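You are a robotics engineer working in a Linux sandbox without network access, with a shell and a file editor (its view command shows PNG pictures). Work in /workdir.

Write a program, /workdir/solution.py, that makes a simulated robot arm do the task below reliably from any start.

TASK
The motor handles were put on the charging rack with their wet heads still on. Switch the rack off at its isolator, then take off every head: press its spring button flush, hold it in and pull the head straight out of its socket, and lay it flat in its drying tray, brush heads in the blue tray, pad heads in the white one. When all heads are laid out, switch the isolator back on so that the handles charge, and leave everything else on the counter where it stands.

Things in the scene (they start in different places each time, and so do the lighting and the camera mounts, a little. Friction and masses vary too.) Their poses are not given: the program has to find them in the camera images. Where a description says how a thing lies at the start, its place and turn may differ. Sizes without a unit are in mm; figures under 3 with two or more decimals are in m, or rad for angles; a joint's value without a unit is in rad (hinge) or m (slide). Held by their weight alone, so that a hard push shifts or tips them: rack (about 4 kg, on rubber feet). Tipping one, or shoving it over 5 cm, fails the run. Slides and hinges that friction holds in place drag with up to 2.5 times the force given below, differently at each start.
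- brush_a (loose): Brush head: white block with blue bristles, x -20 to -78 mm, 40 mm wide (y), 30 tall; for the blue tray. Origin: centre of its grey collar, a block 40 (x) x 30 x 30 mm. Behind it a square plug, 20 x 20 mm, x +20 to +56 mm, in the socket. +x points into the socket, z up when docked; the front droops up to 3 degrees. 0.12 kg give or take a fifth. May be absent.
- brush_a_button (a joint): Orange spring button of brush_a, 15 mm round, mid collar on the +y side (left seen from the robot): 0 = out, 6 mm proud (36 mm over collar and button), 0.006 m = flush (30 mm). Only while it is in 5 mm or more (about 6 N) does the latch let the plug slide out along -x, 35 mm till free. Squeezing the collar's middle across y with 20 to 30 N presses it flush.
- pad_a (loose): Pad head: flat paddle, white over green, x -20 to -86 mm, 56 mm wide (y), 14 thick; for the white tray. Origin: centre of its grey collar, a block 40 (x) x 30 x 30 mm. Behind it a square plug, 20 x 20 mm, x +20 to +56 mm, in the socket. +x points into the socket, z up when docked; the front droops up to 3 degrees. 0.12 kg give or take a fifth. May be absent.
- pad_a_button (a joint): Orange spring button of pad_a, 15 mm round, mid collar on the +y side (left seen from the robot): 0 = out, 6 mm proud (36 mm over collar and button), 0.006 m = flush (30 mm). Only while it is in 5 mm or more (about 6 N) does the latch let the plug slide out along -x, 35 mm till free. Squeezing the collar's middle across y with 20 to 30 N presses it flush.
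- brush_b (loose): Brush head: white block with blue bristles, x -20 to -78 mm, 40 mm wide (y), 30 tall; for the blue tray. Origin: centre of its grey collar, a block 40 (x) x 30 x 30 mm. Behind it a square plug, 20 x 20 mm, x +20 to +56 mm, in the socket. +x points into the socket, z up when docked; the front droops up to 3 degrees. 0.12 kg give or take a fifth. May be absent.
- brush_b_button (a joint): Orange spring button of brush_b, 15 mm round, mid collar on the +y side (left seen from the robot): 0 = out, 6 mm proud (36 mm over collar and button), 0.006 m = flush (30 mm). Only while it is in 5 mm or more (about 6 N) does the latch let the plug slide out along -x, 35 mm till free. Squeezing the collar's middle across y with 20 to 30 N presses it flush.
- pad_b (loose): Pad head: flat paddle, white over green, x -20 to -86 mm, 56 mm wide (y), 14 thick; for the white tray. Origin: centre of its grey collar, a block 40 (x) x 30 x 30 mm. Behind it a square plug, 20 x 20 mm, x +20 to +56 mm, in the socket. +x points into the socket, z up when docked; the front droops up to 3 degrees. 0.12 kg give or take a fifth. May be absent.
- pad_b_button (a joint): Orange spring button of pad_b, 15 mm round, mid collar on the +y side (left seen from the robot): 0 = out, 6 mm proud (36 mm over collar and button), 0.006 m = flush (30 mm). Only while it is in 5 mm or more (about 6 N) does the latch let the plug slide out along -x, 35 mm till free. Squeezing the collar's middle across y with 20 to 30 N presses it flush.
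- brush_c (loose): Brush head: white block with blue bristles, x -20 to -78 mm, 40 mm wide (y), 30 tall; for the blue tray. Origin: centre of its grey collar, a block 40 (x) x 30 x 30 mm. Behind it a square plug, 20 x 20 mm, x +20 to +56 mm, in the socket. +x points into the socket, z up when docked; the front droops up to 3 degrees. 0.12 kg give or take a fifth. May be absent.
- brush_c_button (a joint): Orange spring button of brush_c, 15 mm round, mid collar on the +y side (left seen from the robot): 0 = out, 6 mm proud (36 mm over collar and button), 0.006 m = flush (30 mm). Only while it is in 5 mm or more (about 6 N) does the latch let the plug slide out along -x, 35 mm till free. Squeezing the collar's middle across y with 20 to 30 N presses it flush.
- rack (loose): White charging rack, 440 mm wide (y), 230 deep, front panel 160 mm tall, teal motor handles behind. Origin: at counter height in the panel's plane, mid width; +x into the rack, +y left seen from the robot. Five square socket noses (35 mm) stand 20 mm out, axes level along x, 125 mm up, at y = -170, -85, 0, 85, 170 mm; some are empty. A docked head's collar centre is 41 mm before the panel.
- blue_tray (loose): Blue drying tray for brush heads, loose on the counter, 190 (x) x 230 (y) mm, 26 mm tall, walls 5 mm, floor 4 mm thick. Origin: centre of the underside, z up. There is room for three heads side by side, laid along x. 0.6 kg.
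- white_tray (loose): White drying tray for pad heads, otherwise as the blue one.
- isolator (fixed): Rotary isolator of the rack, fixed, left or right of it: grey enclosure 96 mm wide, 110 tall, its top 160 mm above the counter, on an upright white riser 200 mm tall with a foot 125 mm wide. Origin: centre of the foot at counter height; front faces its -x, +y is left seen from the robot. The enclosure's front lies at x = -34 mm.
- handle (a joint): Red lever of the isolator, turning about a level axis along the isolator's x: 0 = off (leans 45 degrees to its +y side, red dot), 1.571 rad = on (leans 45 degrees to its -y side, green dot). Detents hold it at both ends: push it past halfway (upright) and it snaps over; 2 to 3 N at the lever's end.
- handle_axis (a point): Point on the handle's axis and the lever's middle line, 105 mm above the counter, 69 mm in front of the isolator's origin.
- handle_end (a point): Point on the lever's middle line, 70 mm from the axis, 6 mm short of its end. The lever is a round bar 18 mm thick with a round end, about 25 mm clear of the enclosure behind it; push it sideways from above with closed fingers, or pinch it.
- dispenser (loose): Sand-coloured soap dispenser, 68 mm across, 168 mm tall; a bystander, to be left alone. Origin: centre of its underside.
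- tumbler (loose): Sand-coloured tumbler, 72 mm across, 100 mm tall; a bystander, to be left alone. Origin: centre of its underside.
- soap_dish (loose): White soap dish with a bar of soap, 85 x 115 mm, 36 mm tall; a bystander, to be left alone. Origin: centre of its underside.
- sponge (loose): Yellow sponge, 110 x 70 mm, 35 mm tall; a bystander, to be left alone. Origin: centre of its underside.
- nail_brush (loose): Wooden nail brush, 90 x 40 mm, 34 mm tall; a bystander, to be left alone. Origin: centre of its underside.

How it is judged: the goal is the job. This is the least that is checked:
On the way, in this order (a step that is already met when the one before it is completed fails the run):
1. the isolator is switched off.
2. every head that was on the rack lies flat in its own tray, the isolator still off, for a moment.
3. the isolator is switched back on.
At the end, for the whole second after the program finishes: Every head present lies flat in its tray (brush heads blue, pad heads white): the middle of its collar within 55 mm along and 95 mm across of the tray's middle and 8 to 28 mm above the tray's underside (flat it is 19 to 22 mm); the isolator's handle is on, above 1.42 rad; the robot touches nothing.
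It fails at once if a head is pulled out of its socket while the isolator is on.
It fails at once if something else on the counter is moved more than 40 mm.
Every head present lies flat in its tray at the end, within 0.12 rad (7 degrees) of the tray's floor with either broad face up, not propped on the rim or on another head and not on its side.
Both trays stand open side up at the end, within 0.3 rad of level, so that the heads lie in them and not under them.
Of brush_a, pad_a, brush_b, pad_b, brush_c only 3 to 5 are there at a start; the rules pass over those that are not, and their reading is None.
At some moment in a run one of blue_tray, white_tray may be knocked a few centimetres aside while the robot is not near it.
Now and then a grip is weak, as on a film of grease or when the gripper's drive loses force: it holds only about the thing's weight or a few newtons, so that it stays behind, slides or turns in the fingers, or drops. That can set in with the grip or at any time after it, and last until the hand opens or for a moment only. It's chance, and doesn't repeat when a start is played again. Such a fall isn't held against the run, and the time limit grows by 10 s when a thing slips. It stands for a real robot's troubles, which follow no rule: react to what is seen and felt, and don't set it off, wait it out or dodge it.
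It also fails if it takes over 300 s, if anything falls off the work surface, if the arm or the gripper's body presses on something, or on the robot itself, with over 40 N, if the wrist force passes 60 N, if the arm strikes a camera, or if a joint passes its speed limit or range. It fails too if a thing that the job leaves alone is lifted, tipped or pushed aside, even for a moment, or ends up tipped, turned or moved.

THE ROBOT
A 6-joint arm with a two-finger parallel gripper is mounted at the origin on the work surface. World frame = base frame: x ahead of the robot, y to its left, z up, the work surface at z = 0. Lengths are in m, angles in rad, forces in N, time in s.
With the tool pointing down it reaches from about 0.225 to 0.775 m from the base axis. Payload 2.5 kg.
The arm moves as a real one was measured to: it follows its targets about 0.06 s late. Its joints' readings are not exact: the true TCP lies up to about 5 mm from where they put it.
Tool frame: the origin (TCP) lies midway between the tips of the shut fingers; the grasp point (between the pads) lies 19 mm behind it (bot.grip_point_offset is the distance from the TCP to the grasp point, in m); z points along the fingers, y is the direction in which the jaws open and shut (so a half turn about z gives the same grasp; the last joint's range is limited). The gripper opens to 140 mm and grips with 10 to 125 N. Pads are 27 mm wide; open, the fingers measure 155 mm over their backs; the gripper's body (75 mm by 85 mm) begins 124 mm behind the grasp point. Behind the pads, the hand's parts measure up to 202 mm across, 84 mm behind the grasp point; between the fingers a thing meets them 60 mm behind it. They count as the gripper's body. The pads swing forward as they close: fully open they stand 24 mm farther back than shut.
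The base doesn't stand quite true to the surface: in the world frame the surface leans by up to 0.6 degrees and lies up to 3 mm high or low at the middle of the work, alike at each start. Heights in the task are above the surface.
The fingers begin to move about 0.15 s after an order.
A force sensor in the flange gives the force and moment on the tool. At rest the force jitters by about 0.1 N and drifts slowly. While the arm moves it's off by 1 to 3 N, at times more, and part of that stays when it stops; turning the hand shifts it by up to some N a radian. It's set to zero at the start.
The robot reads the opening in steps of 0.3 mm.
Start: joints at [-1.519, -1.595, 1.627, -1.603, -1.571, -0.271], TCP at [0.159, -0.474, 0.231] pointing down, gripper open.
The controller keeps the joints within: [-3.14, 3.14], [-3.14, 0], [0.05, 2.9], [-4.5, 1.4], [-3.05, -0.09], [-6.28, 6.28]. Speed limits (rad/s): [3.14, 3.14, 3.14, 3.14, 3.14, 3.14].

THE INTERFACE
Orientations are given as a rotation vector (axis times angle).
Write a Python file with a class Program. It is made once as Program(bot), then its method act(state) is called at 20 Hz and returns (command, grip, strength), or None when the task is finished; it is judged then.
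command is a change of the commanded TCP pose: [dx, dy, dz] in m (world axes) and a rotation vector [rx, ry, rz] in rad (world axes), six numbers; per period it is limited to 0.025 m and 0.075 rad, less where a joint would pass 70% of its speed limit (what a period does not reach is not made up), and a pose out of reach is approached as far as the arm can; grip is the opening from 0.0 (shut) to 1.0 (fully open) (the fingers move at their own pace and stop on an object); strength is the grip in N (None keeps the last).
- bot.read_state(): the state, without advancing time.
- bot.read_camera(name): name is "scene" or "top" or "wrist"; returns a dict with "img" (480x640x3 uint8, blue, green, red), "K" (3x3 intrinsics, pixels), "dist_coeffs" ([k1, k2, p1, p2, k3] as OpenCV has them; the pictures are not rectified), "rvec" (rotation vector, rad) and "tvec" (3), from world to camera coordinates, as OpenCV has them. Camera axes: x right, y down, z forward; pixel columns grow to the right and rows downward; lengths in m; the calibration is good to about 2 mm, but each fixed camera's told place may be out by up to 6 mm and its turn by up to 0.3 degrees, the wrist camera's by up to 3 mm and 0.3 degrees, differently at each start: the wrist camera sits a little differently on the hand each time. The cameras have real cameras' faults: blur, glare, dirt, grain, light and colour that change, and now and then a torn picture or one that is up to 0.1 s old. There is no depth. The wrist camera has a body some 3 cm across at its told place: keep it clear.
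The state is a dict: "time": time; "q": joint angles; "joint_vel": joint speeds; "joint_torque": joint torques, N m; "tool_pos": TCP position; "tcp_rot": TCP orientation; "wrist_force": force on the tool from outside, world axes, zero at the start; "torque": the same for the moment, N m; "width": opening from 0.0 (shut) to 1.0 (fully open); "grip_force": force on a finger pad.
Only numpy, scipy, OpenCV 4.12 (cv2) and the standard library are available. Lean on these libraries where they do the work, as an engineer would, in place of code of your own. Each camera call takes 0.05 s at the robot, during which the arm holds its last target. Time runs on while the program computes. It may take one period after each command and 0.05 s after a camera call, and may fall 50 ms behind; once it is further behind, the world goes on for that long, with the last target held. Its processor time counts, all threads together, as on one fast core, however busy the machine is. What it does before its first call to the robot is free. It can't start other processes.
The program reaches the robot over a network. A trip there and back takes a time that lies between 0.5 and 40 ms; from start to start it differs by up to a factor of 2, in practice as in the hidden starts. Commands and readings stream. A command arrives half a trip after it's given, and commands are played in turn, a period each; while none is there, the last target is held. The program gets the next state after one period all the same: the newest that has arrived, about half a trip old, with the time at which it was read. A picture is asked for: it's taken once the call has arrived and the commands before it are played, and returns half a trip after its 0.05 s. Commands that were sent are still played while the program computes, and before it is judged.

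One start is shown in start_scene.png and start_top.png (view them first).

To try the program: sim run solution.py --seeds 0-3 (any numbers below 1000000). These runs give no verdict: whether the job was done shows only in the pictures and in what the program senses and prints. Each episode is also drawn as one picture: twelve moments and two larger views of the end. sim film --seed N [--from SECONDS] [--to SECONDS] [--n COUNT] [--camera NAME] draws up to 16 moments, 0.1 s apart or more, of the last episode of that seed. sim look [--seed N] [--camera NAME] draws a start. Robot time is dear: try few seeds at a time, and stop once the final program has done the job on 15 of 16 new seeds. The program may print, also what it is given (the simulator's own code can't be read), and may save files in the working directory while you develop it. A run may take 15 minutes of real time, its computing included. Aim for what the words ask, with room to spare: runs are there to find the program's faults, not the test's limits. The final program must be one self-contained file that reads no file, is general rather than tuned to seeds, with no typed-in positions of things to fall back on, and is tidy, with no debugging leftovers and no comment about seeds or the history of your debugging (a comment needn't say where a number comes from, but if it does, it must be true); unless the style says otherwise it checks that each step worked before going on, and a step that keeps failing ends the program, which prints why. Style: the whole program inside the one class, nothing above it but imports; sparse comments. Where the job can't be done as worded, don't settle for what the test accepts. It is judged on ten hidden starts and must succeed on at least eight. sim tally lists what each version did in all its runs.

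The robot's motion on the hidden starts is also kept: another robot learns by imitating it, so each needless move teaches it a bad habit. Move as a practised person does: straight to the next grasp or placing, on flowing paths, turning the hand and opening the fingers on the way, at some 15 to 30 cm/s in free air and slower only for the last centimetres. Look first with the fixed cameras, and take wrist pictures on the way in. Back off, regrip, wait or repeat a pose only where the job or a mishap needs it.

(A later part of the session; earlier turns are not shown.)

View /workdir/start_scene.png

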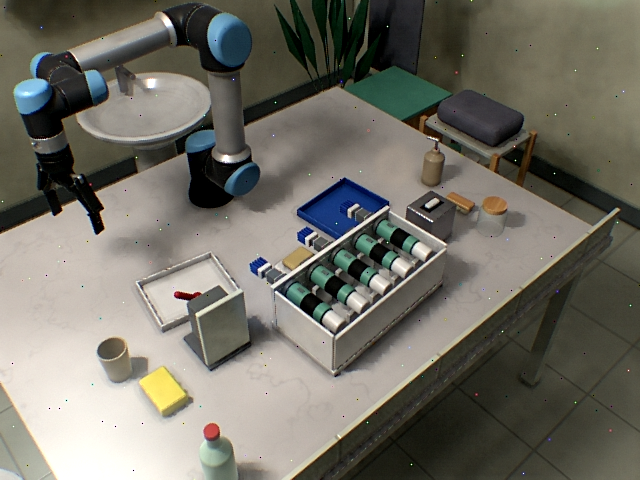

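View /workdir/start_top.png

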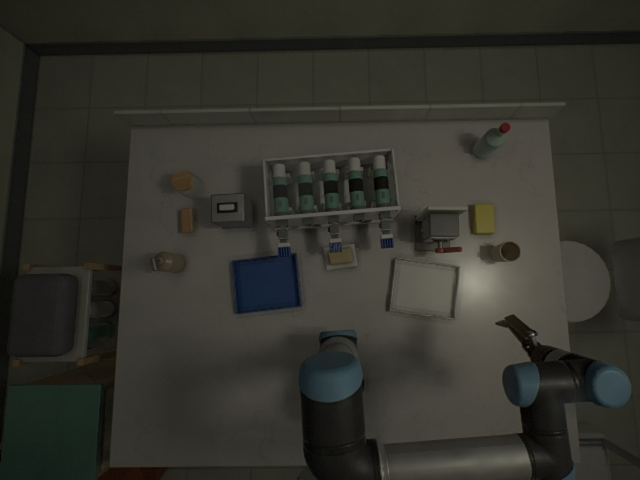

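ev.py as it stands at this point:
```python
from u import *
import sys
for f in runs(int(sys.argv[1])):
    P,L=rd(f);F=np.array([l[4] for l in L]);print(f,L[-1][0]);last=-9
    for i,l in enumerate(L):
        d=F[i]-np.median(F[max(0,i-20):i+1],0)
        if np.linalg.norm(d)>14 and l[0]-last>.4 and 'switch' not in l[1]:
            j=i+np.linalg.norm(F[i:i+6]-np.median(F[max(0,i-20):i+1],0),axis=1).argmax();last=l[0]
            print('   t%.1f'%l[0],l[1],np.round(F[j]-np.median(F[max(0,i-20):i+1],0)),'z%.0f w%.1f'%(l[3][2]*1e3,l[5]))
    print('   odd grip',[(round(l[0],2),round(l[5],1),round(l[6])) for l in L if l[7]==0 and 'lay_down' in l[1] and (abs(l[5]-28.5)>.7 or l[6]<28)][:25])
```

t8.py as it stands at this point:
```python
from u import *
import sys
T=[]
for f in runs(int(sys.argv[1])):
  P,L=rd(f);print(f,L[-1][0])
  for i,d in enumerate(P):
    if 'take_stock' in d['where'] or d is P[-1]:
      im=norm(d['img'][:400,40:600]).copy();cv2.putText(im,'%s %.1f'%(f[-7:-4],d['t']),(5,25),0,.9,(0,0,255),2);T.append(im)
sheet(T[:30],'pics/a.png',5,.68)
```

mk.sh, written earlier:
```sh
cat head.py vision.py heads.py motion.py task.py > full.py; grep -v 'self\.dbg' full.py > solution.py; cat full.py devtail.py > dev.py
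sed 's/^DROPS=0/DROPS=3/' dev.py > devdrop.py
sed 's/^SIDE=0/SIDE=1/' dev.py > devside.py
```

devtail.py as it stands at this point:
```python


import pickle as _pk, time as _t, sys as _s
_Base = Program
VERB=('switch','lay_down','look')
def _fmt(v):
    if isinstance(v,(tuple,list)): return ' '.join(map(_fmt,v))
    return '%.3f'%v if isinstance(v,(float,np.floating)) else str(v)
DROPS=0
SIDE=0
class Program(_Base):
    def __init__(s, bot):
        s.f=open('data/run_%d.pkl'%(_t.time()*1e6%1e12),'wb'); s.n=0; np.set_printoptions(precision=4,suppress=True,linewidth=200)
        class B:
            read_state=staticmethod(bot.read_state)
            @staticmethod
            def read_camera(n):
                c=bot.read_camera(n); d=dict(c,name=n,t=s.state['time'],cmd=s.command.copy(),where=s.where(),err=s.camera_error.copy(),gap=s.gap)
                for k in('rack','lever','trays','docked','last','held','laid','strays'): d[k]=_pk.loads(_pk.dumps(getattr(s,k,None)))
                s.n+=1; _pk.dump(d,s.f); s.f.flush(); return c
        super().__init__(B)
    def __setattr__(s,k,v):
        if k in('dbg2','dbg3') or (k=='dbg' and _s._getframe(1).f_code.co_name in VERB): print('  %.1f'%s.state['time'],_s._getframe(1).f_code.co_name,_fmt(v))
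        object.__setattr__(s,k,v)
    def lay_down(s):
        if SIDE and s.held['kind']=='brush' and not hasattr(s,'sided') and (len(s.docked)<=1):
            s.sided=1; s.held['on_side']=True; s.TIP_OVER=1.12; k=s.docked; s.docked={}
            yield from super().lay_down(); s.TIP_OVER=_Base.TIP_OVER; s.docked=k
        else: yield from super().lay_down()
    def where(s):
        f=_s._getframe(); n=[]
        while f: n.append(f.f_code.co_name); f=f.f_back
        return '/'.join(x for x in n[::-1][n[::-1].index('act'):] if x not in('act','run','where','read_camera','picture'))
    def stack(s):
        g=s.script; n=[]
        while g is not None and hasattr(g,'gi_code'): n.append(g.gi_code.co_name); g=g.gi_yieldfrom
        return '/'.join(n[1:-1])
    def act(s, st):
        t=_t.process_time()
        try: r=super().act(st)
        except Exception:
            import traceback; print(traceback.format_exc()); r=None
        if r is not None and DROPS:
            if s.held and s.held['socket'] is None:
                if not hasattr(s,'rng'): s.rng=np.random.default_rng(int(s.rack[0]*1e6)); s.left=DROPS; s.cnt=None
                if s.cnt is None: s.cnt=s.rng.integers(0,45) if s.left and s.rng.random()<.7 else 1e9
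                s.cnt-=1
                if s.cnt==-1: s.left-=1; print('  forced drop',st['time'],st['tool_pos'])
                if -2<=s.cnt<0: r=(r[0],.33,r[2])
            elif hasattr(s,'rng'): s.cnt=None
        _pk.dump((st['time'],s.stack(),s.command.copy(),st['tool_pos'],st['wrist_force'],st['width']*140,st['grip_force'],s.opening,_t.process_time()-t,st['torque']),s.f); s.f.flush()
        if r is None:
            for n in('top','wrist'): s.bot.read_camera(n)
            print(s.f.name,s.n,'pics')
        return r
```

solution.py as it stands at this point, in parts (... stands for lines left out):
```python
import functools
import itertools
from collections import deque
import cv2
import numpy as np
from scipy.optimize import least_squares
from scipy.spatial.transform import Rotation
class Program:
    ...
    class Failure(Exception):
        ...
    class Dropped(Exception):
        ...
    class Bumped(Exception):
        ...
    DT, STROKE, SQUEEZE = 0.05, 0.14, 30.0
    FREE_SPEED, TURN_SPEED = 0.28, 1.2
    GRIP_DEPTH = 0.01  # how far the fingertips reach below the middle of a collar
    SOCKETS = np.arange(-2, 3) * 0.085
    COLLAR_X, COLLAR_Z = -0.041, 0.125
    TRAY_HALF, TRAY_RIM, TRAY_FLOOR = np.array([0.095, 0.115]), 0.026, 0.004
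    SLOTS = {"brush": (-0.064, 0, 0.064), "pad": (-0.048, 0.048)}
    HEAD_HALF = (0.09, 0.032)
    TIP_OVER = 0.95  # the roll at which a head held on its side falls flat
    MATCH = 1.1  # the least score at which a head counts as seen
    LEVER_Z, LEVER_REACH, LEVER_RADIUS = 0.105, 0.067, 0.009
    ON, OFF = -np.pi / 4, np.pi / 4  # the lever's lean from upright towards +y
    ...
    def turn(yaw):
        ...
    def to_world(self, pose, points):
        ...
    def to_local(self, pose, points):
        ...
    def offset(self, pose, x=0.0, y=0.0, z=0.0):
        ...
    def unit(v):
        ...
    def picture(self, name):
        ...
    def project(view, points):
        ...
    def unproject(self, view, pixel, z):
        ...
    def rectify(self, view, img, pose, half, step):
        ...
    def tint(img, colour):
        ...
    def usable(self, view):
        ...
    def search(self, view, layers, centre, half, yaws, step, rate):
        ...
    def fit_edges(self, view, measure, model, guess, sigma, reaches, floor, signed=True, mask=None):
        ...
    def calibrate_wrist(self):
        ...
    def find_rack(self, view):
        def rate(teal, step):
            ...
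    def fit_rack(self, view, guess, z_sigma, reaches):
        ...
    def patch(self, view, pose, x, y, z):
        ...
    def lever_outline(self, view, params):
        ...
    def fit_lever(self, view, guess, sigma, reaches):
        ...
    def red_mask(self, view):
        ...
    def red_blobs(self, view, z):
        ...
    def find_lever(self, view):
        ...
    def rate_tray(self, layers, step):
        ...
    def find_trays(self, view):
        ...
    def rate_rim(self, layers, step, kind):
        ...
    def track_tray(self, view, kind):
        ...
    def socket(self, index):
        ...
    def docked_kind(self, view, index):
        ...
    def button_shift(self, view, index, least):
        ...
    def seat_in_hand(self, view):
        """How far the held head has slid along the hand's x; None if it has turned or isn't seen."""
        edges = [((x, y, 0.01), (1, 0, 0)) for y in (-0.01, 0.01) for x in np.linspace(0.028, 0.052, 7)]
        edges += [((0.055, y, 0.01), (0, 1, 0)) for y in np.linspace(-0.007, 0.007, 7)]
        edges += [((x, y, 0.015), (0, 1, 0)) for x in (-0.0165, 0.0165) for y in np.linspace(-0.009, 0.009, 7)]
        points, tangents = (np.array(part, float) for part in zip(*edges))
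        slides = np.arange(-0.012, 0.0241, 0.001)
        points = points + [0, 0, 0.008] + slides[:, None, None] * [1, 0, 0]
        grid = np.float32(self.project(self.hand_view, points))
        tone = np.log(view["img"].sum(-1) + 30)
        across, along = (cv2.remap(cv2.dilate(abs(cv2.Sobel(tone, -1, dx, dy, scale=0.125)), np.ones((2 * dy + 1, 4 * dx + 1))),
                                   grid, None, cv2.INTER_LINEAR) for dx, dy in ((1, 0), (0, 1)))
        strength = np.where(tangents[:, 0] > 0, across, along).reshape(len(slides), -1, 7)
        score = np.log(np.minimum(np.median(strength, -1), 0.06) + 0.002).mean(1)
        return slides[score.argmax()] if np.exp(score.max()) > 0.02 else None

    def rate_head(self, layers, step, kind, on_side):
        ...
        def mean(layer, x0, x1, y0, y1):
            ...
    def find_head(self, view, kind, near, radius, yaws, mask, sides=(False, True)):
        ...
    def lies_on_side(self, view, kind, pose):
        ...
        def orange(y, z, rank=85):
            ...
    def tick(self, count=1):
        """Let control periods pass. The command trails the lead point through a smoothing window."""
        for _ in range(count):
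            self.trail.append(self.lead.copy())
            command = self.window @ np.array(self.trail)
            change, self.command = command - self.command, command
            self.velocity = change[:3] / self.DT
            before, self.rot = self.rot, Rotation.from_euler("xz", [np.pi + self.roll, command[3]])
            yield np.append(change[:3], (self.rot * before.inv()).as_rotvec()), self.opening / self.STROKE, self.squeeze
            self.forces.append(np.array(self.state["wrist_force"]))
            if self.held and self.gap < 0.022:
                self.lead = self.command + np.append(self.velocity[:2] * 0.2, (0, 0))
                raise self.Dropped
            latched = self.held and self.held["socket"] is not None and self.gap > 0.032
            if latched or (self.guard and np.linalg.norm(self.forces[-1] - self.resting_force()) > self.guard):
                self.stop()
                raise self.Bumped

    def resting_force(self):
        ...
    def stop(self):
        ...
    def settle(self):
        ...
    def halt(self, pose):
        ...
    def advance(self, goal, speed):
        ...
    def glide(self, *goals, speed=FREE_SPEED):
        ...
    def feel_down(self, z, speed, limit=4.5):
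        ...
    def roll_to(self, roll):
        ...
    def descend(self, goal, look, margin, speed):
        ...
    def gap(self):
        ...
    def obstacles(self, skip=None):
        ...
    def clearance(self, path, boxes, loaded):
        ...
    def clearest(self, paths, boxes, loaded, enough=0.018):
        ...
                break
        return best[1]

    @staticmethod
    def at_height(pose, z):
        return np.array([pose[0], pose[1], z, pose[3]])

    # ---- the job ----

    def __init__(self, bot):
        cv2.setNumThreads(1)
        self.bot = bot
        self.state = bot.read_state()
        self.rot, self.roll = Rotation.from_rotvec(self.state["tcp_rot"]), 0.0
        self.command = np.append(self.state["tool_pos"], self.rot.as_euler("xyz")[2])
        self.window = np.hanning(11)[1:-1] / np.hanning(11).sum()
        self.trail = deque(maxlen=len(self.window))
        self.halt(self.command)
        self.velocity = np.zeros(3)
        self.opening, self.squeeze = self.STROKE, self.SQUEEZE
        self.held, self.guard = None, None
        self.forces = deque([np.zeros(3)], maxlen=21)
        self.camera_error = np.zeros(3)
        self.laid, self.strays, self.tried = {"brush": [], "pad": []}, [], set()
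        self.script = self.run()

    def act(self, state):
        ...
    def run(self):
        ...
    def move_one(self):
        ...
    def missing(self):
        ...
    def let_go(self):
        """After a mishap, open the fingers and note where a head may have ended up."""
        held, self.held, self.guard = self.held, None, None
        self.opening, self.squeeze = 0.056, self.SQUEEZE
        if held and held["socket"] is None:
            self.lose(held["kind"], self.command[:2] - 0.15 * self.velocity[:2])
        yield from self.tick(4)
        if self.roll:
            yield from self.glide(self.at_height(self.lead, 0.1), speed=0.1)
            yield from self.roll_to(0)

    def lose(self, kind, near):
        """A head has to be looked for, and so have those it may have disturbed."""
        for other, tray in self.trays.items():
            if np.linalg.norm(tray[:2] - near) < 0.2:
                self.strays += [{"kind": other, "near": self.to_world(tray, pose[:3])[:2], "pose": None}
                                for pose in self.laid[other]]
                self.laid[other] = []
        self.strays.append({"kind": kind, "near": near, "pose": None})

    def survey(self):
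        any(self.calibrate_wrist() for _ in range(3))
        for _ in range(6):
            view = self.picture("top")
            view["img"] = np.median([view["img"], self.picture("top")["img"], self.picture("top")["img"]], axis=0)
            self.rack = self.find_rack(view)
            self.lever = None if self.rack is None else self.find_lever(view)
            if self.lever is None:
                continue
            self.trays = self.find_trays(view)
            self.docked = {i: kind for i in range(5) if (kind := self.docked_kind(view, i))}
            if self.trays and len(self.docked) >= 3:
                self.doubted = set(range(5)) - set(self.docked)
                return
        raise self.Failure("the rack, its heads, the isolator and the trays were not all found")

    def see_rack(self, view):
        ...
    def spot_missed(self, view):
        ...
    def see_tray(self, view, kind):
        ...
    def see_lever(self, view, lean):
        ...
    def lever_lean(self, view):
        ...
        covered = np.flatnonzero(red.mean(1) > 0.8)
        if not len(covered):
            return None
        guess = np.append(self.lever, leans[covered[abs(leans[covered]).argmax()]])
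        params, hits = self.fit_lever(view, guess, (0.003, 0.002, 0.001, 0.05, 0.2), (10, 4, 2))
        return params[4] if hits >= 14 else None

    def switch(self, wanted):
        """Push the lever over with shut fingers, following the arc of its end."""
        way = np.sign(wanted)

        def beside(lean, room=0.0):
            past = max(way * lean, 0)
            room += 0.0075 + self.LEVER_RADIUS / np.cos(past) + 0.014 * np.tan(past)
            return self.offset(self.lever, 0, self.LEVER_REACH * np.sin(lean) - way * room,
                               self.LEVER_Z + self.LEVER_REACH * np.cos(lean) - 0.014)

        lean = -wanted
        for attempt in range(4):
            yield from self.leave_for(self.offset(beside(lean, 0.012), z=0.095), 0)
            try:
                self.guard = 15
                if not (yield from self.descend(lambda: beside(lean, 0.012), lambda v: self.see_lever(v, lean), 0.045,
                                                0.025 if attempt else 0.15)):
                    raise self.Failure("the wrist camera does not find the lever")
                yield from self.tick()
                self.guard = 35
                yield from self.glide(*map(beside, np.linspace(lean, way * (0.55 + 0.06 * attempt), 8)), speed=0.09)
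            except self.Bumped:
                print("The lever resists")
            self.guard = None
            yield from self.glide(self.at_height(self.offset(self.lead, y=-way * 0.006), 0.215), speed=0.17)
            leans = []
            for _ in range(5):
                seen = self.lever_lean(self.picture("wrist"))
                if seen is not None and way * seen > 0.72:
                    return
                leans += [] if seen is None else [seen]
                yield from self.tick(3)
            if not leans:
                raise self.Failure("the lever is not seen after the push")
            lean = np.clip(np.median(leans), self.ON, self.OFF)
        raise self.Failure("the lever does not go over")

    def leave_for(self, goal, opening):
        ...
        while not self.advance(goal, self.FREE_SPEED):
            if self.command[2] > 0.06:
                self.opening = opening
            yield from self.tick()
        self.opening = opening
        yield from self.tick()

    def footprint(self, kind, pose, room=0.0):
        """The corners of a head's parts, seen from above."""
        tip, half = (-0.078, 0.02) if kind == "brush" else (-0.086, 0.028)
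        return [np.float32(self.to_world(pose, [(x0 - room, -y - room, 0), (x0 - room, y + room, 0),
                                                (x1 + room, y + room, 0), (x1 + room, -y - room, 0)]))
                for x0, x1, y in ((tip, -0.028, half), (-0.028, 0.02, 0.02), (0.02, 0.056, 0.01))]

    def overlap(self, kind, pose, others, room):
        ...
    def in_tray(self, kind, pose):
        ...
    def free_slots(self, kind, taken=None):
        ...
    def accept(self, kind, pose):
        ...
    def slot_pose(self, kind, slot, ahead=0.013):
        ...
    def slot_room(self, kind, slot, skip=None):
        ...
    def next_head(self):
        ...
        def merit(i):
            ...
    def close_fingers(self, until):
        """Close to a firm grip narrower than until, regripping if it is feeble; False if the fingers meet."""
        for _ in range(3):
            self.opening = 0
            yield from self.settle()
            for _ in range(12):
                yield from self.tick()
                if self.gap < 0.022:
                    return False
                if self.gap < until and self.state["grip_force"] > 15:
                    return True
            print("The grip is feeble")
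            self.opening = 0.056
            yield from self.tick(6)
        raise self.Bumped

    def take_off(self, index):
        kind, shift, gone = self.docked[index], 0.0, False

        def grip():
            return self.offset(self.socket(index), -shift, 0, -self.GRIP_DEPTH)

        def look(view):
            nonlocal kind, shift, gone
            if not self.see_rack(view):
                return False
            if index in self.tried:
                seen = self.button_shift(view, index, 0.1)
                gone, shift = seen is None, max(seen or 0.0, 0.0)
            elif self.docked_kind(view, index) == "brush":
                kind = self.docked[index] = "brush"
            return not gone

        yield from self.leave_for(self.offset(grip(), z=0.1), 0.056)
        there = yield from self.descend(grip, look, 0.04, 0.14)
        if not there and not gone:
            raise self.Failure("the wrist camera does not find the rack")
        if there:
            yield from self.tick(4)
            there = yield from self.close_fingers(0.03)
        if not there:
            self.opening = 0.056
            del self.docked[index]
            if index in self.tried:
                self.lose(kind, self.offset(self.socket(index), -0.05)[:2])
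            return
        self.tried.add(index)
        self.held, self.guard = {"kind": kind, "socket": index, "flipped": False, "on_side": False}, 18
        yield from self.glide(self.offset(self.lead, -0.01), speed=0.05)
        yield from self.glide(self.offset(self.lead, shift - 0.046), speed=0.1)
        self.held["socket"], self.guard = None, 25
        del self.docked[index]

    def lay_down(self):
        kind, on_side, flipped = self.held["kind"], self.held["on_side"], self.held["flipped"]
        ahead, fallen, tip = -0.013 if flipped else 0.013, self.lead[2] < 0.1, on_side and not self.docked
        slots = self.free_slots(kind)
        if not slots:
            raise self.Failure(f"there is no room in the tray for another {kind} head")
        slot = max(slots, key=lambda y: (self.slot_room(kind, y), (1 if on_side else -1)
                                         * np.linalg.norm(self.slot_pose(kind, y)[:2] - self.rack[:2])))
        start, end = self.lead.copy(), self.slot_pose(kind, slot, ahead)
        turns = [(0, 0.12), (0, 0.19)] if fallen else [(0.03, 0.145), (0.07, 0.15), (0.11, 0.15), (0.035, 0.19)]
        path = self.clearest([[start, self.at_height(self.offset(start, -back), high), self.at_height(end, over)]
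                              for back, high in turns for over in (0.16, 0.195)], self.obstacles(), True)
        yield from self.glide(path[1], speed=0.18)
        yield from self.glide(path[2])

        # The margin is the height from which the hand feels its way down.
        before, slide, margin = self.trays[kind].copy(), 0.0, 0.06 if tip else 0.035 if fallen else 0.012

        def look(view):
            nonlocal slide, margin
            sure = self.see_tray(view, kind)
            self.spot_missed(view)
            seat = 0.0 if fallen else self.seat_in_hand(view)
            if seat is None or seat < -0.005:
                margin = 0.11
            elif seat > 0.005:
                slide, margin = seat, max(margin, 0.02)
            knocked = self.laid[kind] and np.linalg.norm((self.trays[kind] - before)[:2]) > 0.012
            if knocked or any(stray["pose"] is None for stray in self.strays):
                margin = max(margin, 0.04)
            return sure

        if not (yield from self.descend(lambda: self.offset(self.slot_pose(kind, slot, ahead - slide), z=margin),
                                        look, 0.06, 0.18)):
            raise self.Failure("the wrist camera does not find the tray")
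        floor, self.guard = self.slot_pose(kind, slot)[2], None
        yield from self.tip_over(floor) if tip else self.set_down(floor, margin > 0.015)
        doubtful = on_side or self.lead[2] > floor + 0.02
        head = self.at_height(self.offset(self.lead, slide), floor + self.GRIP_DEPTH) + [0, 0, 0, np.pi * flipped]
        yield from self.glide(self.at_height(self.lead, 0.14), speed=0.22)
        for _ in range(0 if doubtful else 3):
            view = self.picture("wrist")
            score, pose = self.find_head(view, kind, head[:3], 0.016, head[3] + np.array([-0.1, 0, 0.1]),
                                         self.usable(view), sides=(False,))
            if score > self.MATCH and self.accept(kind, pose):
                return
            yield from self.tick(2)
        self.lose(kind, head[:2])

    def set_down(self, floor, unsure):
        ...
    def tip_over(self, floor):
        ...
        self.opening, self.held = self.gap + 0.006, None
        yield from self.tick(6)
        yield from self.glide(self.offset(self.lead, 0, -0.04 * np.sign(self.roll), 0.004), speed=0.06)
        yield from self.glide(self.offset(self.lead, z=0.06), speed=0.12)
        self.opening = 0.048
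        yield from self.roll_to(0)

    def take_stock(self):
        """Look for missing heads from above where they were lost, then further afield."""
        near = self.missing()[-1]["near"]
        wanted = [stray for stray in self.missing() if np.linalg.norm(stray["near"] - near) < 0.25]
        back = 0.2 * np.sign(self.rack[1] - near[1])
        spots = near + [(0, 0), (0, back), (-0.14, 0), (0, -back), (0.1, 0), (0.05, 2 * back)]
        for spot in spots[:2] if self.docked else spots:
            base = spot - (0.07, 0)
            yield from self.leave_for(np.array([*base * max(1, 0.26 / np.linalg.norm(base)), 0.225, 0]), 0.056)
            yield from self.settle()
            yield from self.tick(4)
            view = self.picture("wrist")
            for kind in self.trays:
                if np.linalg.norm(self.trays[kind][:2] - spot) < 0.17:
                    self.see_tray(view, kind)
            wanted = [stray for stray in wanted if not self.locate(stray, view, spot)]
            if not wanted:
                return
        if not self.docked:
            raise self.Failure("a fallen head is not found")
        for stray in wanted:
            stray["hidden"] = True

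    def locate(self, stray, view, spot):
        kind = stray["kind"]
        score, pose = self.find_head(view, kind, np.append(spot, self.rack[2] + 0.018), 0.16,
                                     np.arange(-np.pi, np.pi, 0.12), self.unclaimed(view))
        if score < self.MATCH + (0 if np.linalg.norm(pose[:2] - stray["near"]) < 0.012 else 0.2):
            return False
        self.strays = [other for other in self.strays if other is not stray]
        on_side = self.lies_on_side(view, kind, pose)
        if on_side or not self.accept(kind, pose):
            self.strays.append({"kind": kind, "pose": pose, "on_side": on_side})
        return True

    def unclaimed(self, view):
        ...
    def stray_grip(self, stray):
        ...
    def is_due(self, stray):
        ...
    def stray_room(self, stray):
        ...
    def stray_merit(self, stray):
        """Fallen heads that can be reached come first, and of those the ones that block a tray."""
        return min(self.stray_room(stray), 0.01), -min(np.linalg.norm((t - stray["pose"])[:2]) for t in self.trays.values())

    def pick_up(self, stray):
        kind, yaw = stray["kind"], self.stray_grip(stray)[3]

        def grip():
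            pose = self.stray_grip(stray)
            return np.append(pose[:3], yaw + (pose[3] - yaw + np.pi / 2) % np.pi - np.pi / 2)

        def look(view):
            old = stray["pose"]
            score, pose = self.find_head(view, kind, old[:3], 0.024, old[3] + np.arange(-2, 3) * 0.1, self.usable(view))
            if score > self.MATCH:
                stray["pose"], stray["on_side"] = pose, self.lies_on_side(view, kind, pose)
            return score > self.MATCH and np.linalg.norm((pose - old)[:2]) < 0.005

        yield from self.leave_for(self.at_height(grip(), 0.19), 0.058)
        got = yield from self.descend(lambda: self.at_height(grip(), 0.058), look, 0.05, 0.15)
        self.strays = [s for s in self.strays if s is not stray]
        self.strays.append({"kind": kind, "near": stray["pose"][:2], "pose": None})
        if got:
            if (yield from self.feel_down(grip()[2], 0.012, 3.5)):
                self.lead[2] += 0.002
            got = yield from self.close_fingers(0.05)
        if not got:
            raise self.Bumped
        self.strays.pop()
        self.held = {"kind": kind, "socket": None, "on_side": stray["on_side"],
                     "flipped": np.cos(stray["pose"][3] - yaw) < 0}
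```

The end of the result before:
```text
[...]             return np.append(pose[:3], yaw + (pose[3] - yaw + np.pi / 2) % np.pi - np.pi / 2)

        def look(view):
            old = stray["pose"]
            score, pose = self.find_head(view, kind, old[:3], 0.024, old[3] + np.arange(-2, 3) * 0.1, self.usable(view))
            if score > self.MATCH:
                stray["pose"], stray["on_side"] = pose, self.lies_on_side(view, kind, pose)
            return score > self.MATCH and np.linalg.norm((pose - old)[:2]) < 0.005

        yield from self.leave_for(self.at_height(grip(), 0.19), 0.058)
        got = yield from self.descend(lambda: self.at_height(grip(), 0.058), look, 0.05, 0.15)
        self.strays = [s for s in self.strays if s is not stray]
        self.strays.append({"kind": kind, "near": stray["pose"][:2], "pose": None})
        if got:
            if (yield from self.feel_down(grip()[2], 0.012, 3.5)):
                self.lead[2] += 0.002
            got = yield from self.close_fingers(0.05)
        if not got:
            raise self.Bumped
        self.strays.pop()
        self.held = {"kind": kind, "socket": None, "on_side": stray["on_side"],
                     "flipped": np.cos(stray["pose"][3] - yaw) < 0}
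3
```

```bash
cd /workdir; python3 - <<'E'
def rep(a,b):
    global s
    assert a in s,a
    s=s.replace(a,b)
s=open('task.py').read()
rep('''        if held and held["socket"] is None:
            self.lose(held["kind"], self.command[:2] - 0.15 * self.velocity[:2])''','''        if held and not held["seated"]:
            self.lose(held["kind"], self.command[:2] - 0.15 * self.velocity[:2], held["home"])''')
rep("def lose(self, kind, near):","def lose(self, kind, near, home=None):")
rep('''self.strays.append({"kind": kind, "near": near, "pose": None})''','''self.strays.append({"kind": kind, "near": near, "pose": None, "home": home})''')
rep('''        self.held, self.guard = {"kind": kind, "socket": index, "flipped": False, "on_side": False}, 18
''','''        self.held = {"kind": kind, "home": index, "seated": True, "flipped": False, "on_side": False}
        self.guard = 18
''')
rep('self.held["socket"], self.guard = None, 25','self.held["seated"], self.guard = False, 25')
rep('''{"kind": kind, "socket": None, "on_side"''','''{"kind": kind, "home": None, "seated": False, "on_side"''')
rep('''        kind = stray["kind"]
        score, pose = self.find_head(view, kind, np.append(spot''','''        kind, home = stray["kind"], stray.get("home")
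        others = [other for other in self.strays if other is not stray]
        if home is not None and self.button_shift(view, home, 0.25) is not None:
            self.strays, self.docked[home] = others, kind
            return True
        score, pose = self.find_head(view, kind, np.append(spot''')
rep('''        self.strays = [other for other in self.strays if other is not stray]
''','''        self.strays = others
''')
rep('''        slot = max(slots, key=lambda y: (self.slot_room(kind, y), (1 if on_side else -1)
                                         * np.linalg.norm(self.slot_pose(kind, y)[:2] - self.rack[:2])))
''','''        slots.sort(key=lambda y: np.linalg.norm(self.slot_pose(kind, y)[:2] - self.rack[:2]), reverse=bool(on_side))
        slot = max(slots, key=lambda y: self.slot_room(kind, y))
''')
rep("nonlocal slide, margin","nonlocal slot, slide, margin")
rep('''            knocked = self.laid[kind] and np.linalg.norm((self.trays[kind] - before)[:2]) > 0.012
            if knocked or any(''','''            knocked = np.linalg.norm((self.trays[kind] - before)[:2]) > 0.012
            if knocked and self.slot_room(kind, slot) < 0.006:
                slot = max(slots, key=lambda y: self.slot_room(kind, y))
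            if (knocked and self.laid[kind]) or any(''')
rep("        any(self.calibrate_wrist() for _ in range(3))\n","        for _ in range(3):\n            if self.calibrate_wrist():\n                break\n")
rep('''        return min(self.stray_room(stray), 0.01), -min(np.linalg.norm((t - stray["pose"])[:2]) for t in self.trays.values())
''','''        from_tray = min(np.linalg.norm((tray - stray["pose"])[:2]) for tray in self.trays.values())
        return min(self.stray_room(stray), 0.01), -from_tray
''')
rep("    # ---- the job ----\n\n","")
rep("    def switch(self","    # ---- switching ----\n\n    def switch(self")
rep("    def footprint(","    # ---- taking off and laying down ----\n\n    def footprint(")
rep("    def take_stock(","    # ---- fallen heads ----\n\n    def take_stock(")
rep("        self.laid, self.strays, self.tried = {\"brush\": [], \"pad\": []}, [], set()\n",'''        self.laid = {"brush": [], "pad": []}  # poses in their tray's frame
        self.strays = []  # heads that are neither docked, held nor laid
        self.tried = set()  # sockets whose head has been pulled at
''')
open('task.py','w').write(s+"\n")
s=open('motion.py').read()
rep('self.held["socket"] is not None and','self.held["seated"] and')
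rep(" or path\n","\n")
open('motion.py','w').write(s)
s=open('heads.py').read()
rep('''        across, along = (cv2.remap(cv2.dilate(abs(cv2.Sobel(tone, -1, dx, dy, scale=0.125)), np.ones((2 * dy + 1, 4 * dx + 1))),
                                   grid, None, cv2.INTER_LINEAR) for dx, dy in ((1, 0), (0, 1)))
''','''        slopes = (cv2.dilate(abs(cv2.Sobel(tone, -1, dx, dy, scale=0.125)), np.ones((2 * dy + 1, 4 * dx + 1)))
                  for dx, dy in ((1, 0), (0, 1)))
        across, along = (cv2.remap(slope, grid, None, cv2.INTER_LINEAR) for slope in slopes)
''')
open('heads.py','w').write(s.rstrip()+"\n")
s=open('devtail.py').read()
rep("s.held['socket'] is None","not s.held['seated']")
open('devtail.py','w').write(s)
E
sed -i 's/^cat head.py vision.py heads.py motion.py task.py/cat head.py task.py motion.py vision.py heads.py/' mk.sh; sh mk.sh; python3 -m pyflakes solution.py 2>&1 | head; awk 'length>125' solution.py; sim run devdrop.py --seeds 22,24,25 | grep -v drawn; python3 ev.py 3 | grep -v odd; python3 t8.py 3
```

View /workdir/pics/a.png

```text
            right = [(316, 257), (316, 294), (322, 325), (304, 370), (298, 480), (520, 480), (520, 430), (385, 300), (332, 257)]
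            parts = [np.add(left, (-spread, 0)), np.add(right, (spread, 0)), [(150, 385), (400, 385), (400, 480), (150, 480)]]
seed 22: ran (58.28 s, 1.72 s of it while the program computed)
  peaks (forces smoothed over 0.04 s; joint_speed as a share of its limit): {'wrist_N': 14.76, 'joint_speed': 0.43}
  printed:
      4.3 switch 0.825
      forced drop 7.0917 [ 0.5834 -0.09    0.1139]
    Dropped at 7.5 s
      8.6 locate brush 2.355 [ 0.5581 -0.153   0.017  -0.0816]
      forced drop 12.3833 [ 0.536  -0.0089  0.1348]
    Dropped at 12.8 s
      14.0 locate pad 2.296 [ 0.4607 -0.1263  0.0181  0.5784]
      15.6 look refine 2.379 [ 0.4624 -0.1252  0.0181  0.5484] False 0.008 0.489
      forced drop 20.775 [ 0.3322 -0.282   0.1531]
    Dropped at 21.3 s
      22.7 locate pad 2.479 [ 0.3113 -0.3341  0.0181 -0.9216]
      24.4 look refine 2.556 [ 0.3125 -0.3357  0.0181 -0.9216] False 0.020 0.568
      33.9 lay_down touch 5.0 pad 0.000 0.035
      34.5 lay_down 2.050
      41.1 lay_down touch 8.6 brush 0.000 0.012
      41.7 lay_down 2.122
      48.7 lay_down touch 6.6 pad 0.000 0.012
      49.3 lay_down 1.971
      56.1 lay_down touch 9.7 brush 0.000 0.012
      56.7 lay_down 2.171
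    Stopped: a fallen head lies where the hand cannot get at it
    data/run_221975175794.pkl 27 pics
seed 24: stopped at 11.09 s: the force at the wrist passed 60 N (11.09 s, 0.12 s of it while the program computed)
  peaks (forces smoothed over 0.04 s; joint_speed as a share of its limit): {'wrist_N': 64.89, 'joint_speed': 0.34}
  printed:
      6.5 switch 0.836
      forced drop 10.7333 [0.4252 0.2886 0.0965]
seed 25: ran (48.61 s, 2.15 s of it while the program computed)
  peaks (forces smoothed over 0.04 s; joint_speed as a share of its limit): {'wrist_N': 12.15, 'joint_speed': 0.55}
  printed:
      4.1 switch 0.816
      forced drop 7.7583 [ 0.4387 -0.0851  0.1406]
    Dropped at 8.2 s
      9.4 locate pad 2.175 [ 0.4109 -0.1557  0.0197 -0.9216]
      11.3 look refine 2.254 [ 0.4121 -0.1573  0.0197 -0.9216] False 0.009 0.395
      forced drop 16.9 [ 0.4117 -0.157   0.018 ]
    Dropped at 17.3 s
      18.9 locate pad 2.282 [ 0.4026 -0.1616  0.0197 -0.7716]
      20.8 look refine 2.332 [ 0.404  -0.163   0.0197 -0.7716] False 0.007 0.427
      forced drop 26.25 [ 0.3493 -0.2512  0.1283]
    Dropped at 26.6 s
      28.2 locate pad 2.379 [ 0.353  -0.2461  0.0197 -0.4116]
      35.3 lay_down touch 6.0 brush 0.000 0.012
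      35.9 lay_down 2.417
      41.5 lay_down touch 6.8 brush 0.000 0.012
      42.1 lay_down 2.443
      46.7 switch -0.814
    data/run_221975172492.pkl 25 pics
3 run
data/run_221975360522.pkl 11.0333
data/run_221975172492.pkl 47.1667
   t24.4 move_one/pick_up/close_fingers/settle [-4.  4. 15.] z27 w58.1
data/run_221975175794.pkl 56.7417
   t18.8 move_one/pick_up/close_fingers/settle [-5.  2. 16.] z30 w58.1
data/run_221975360522.pkl 11.0333
data/run_221975172492.pkl 47.1667
data/run_221975175794.pkl 56.7417
```

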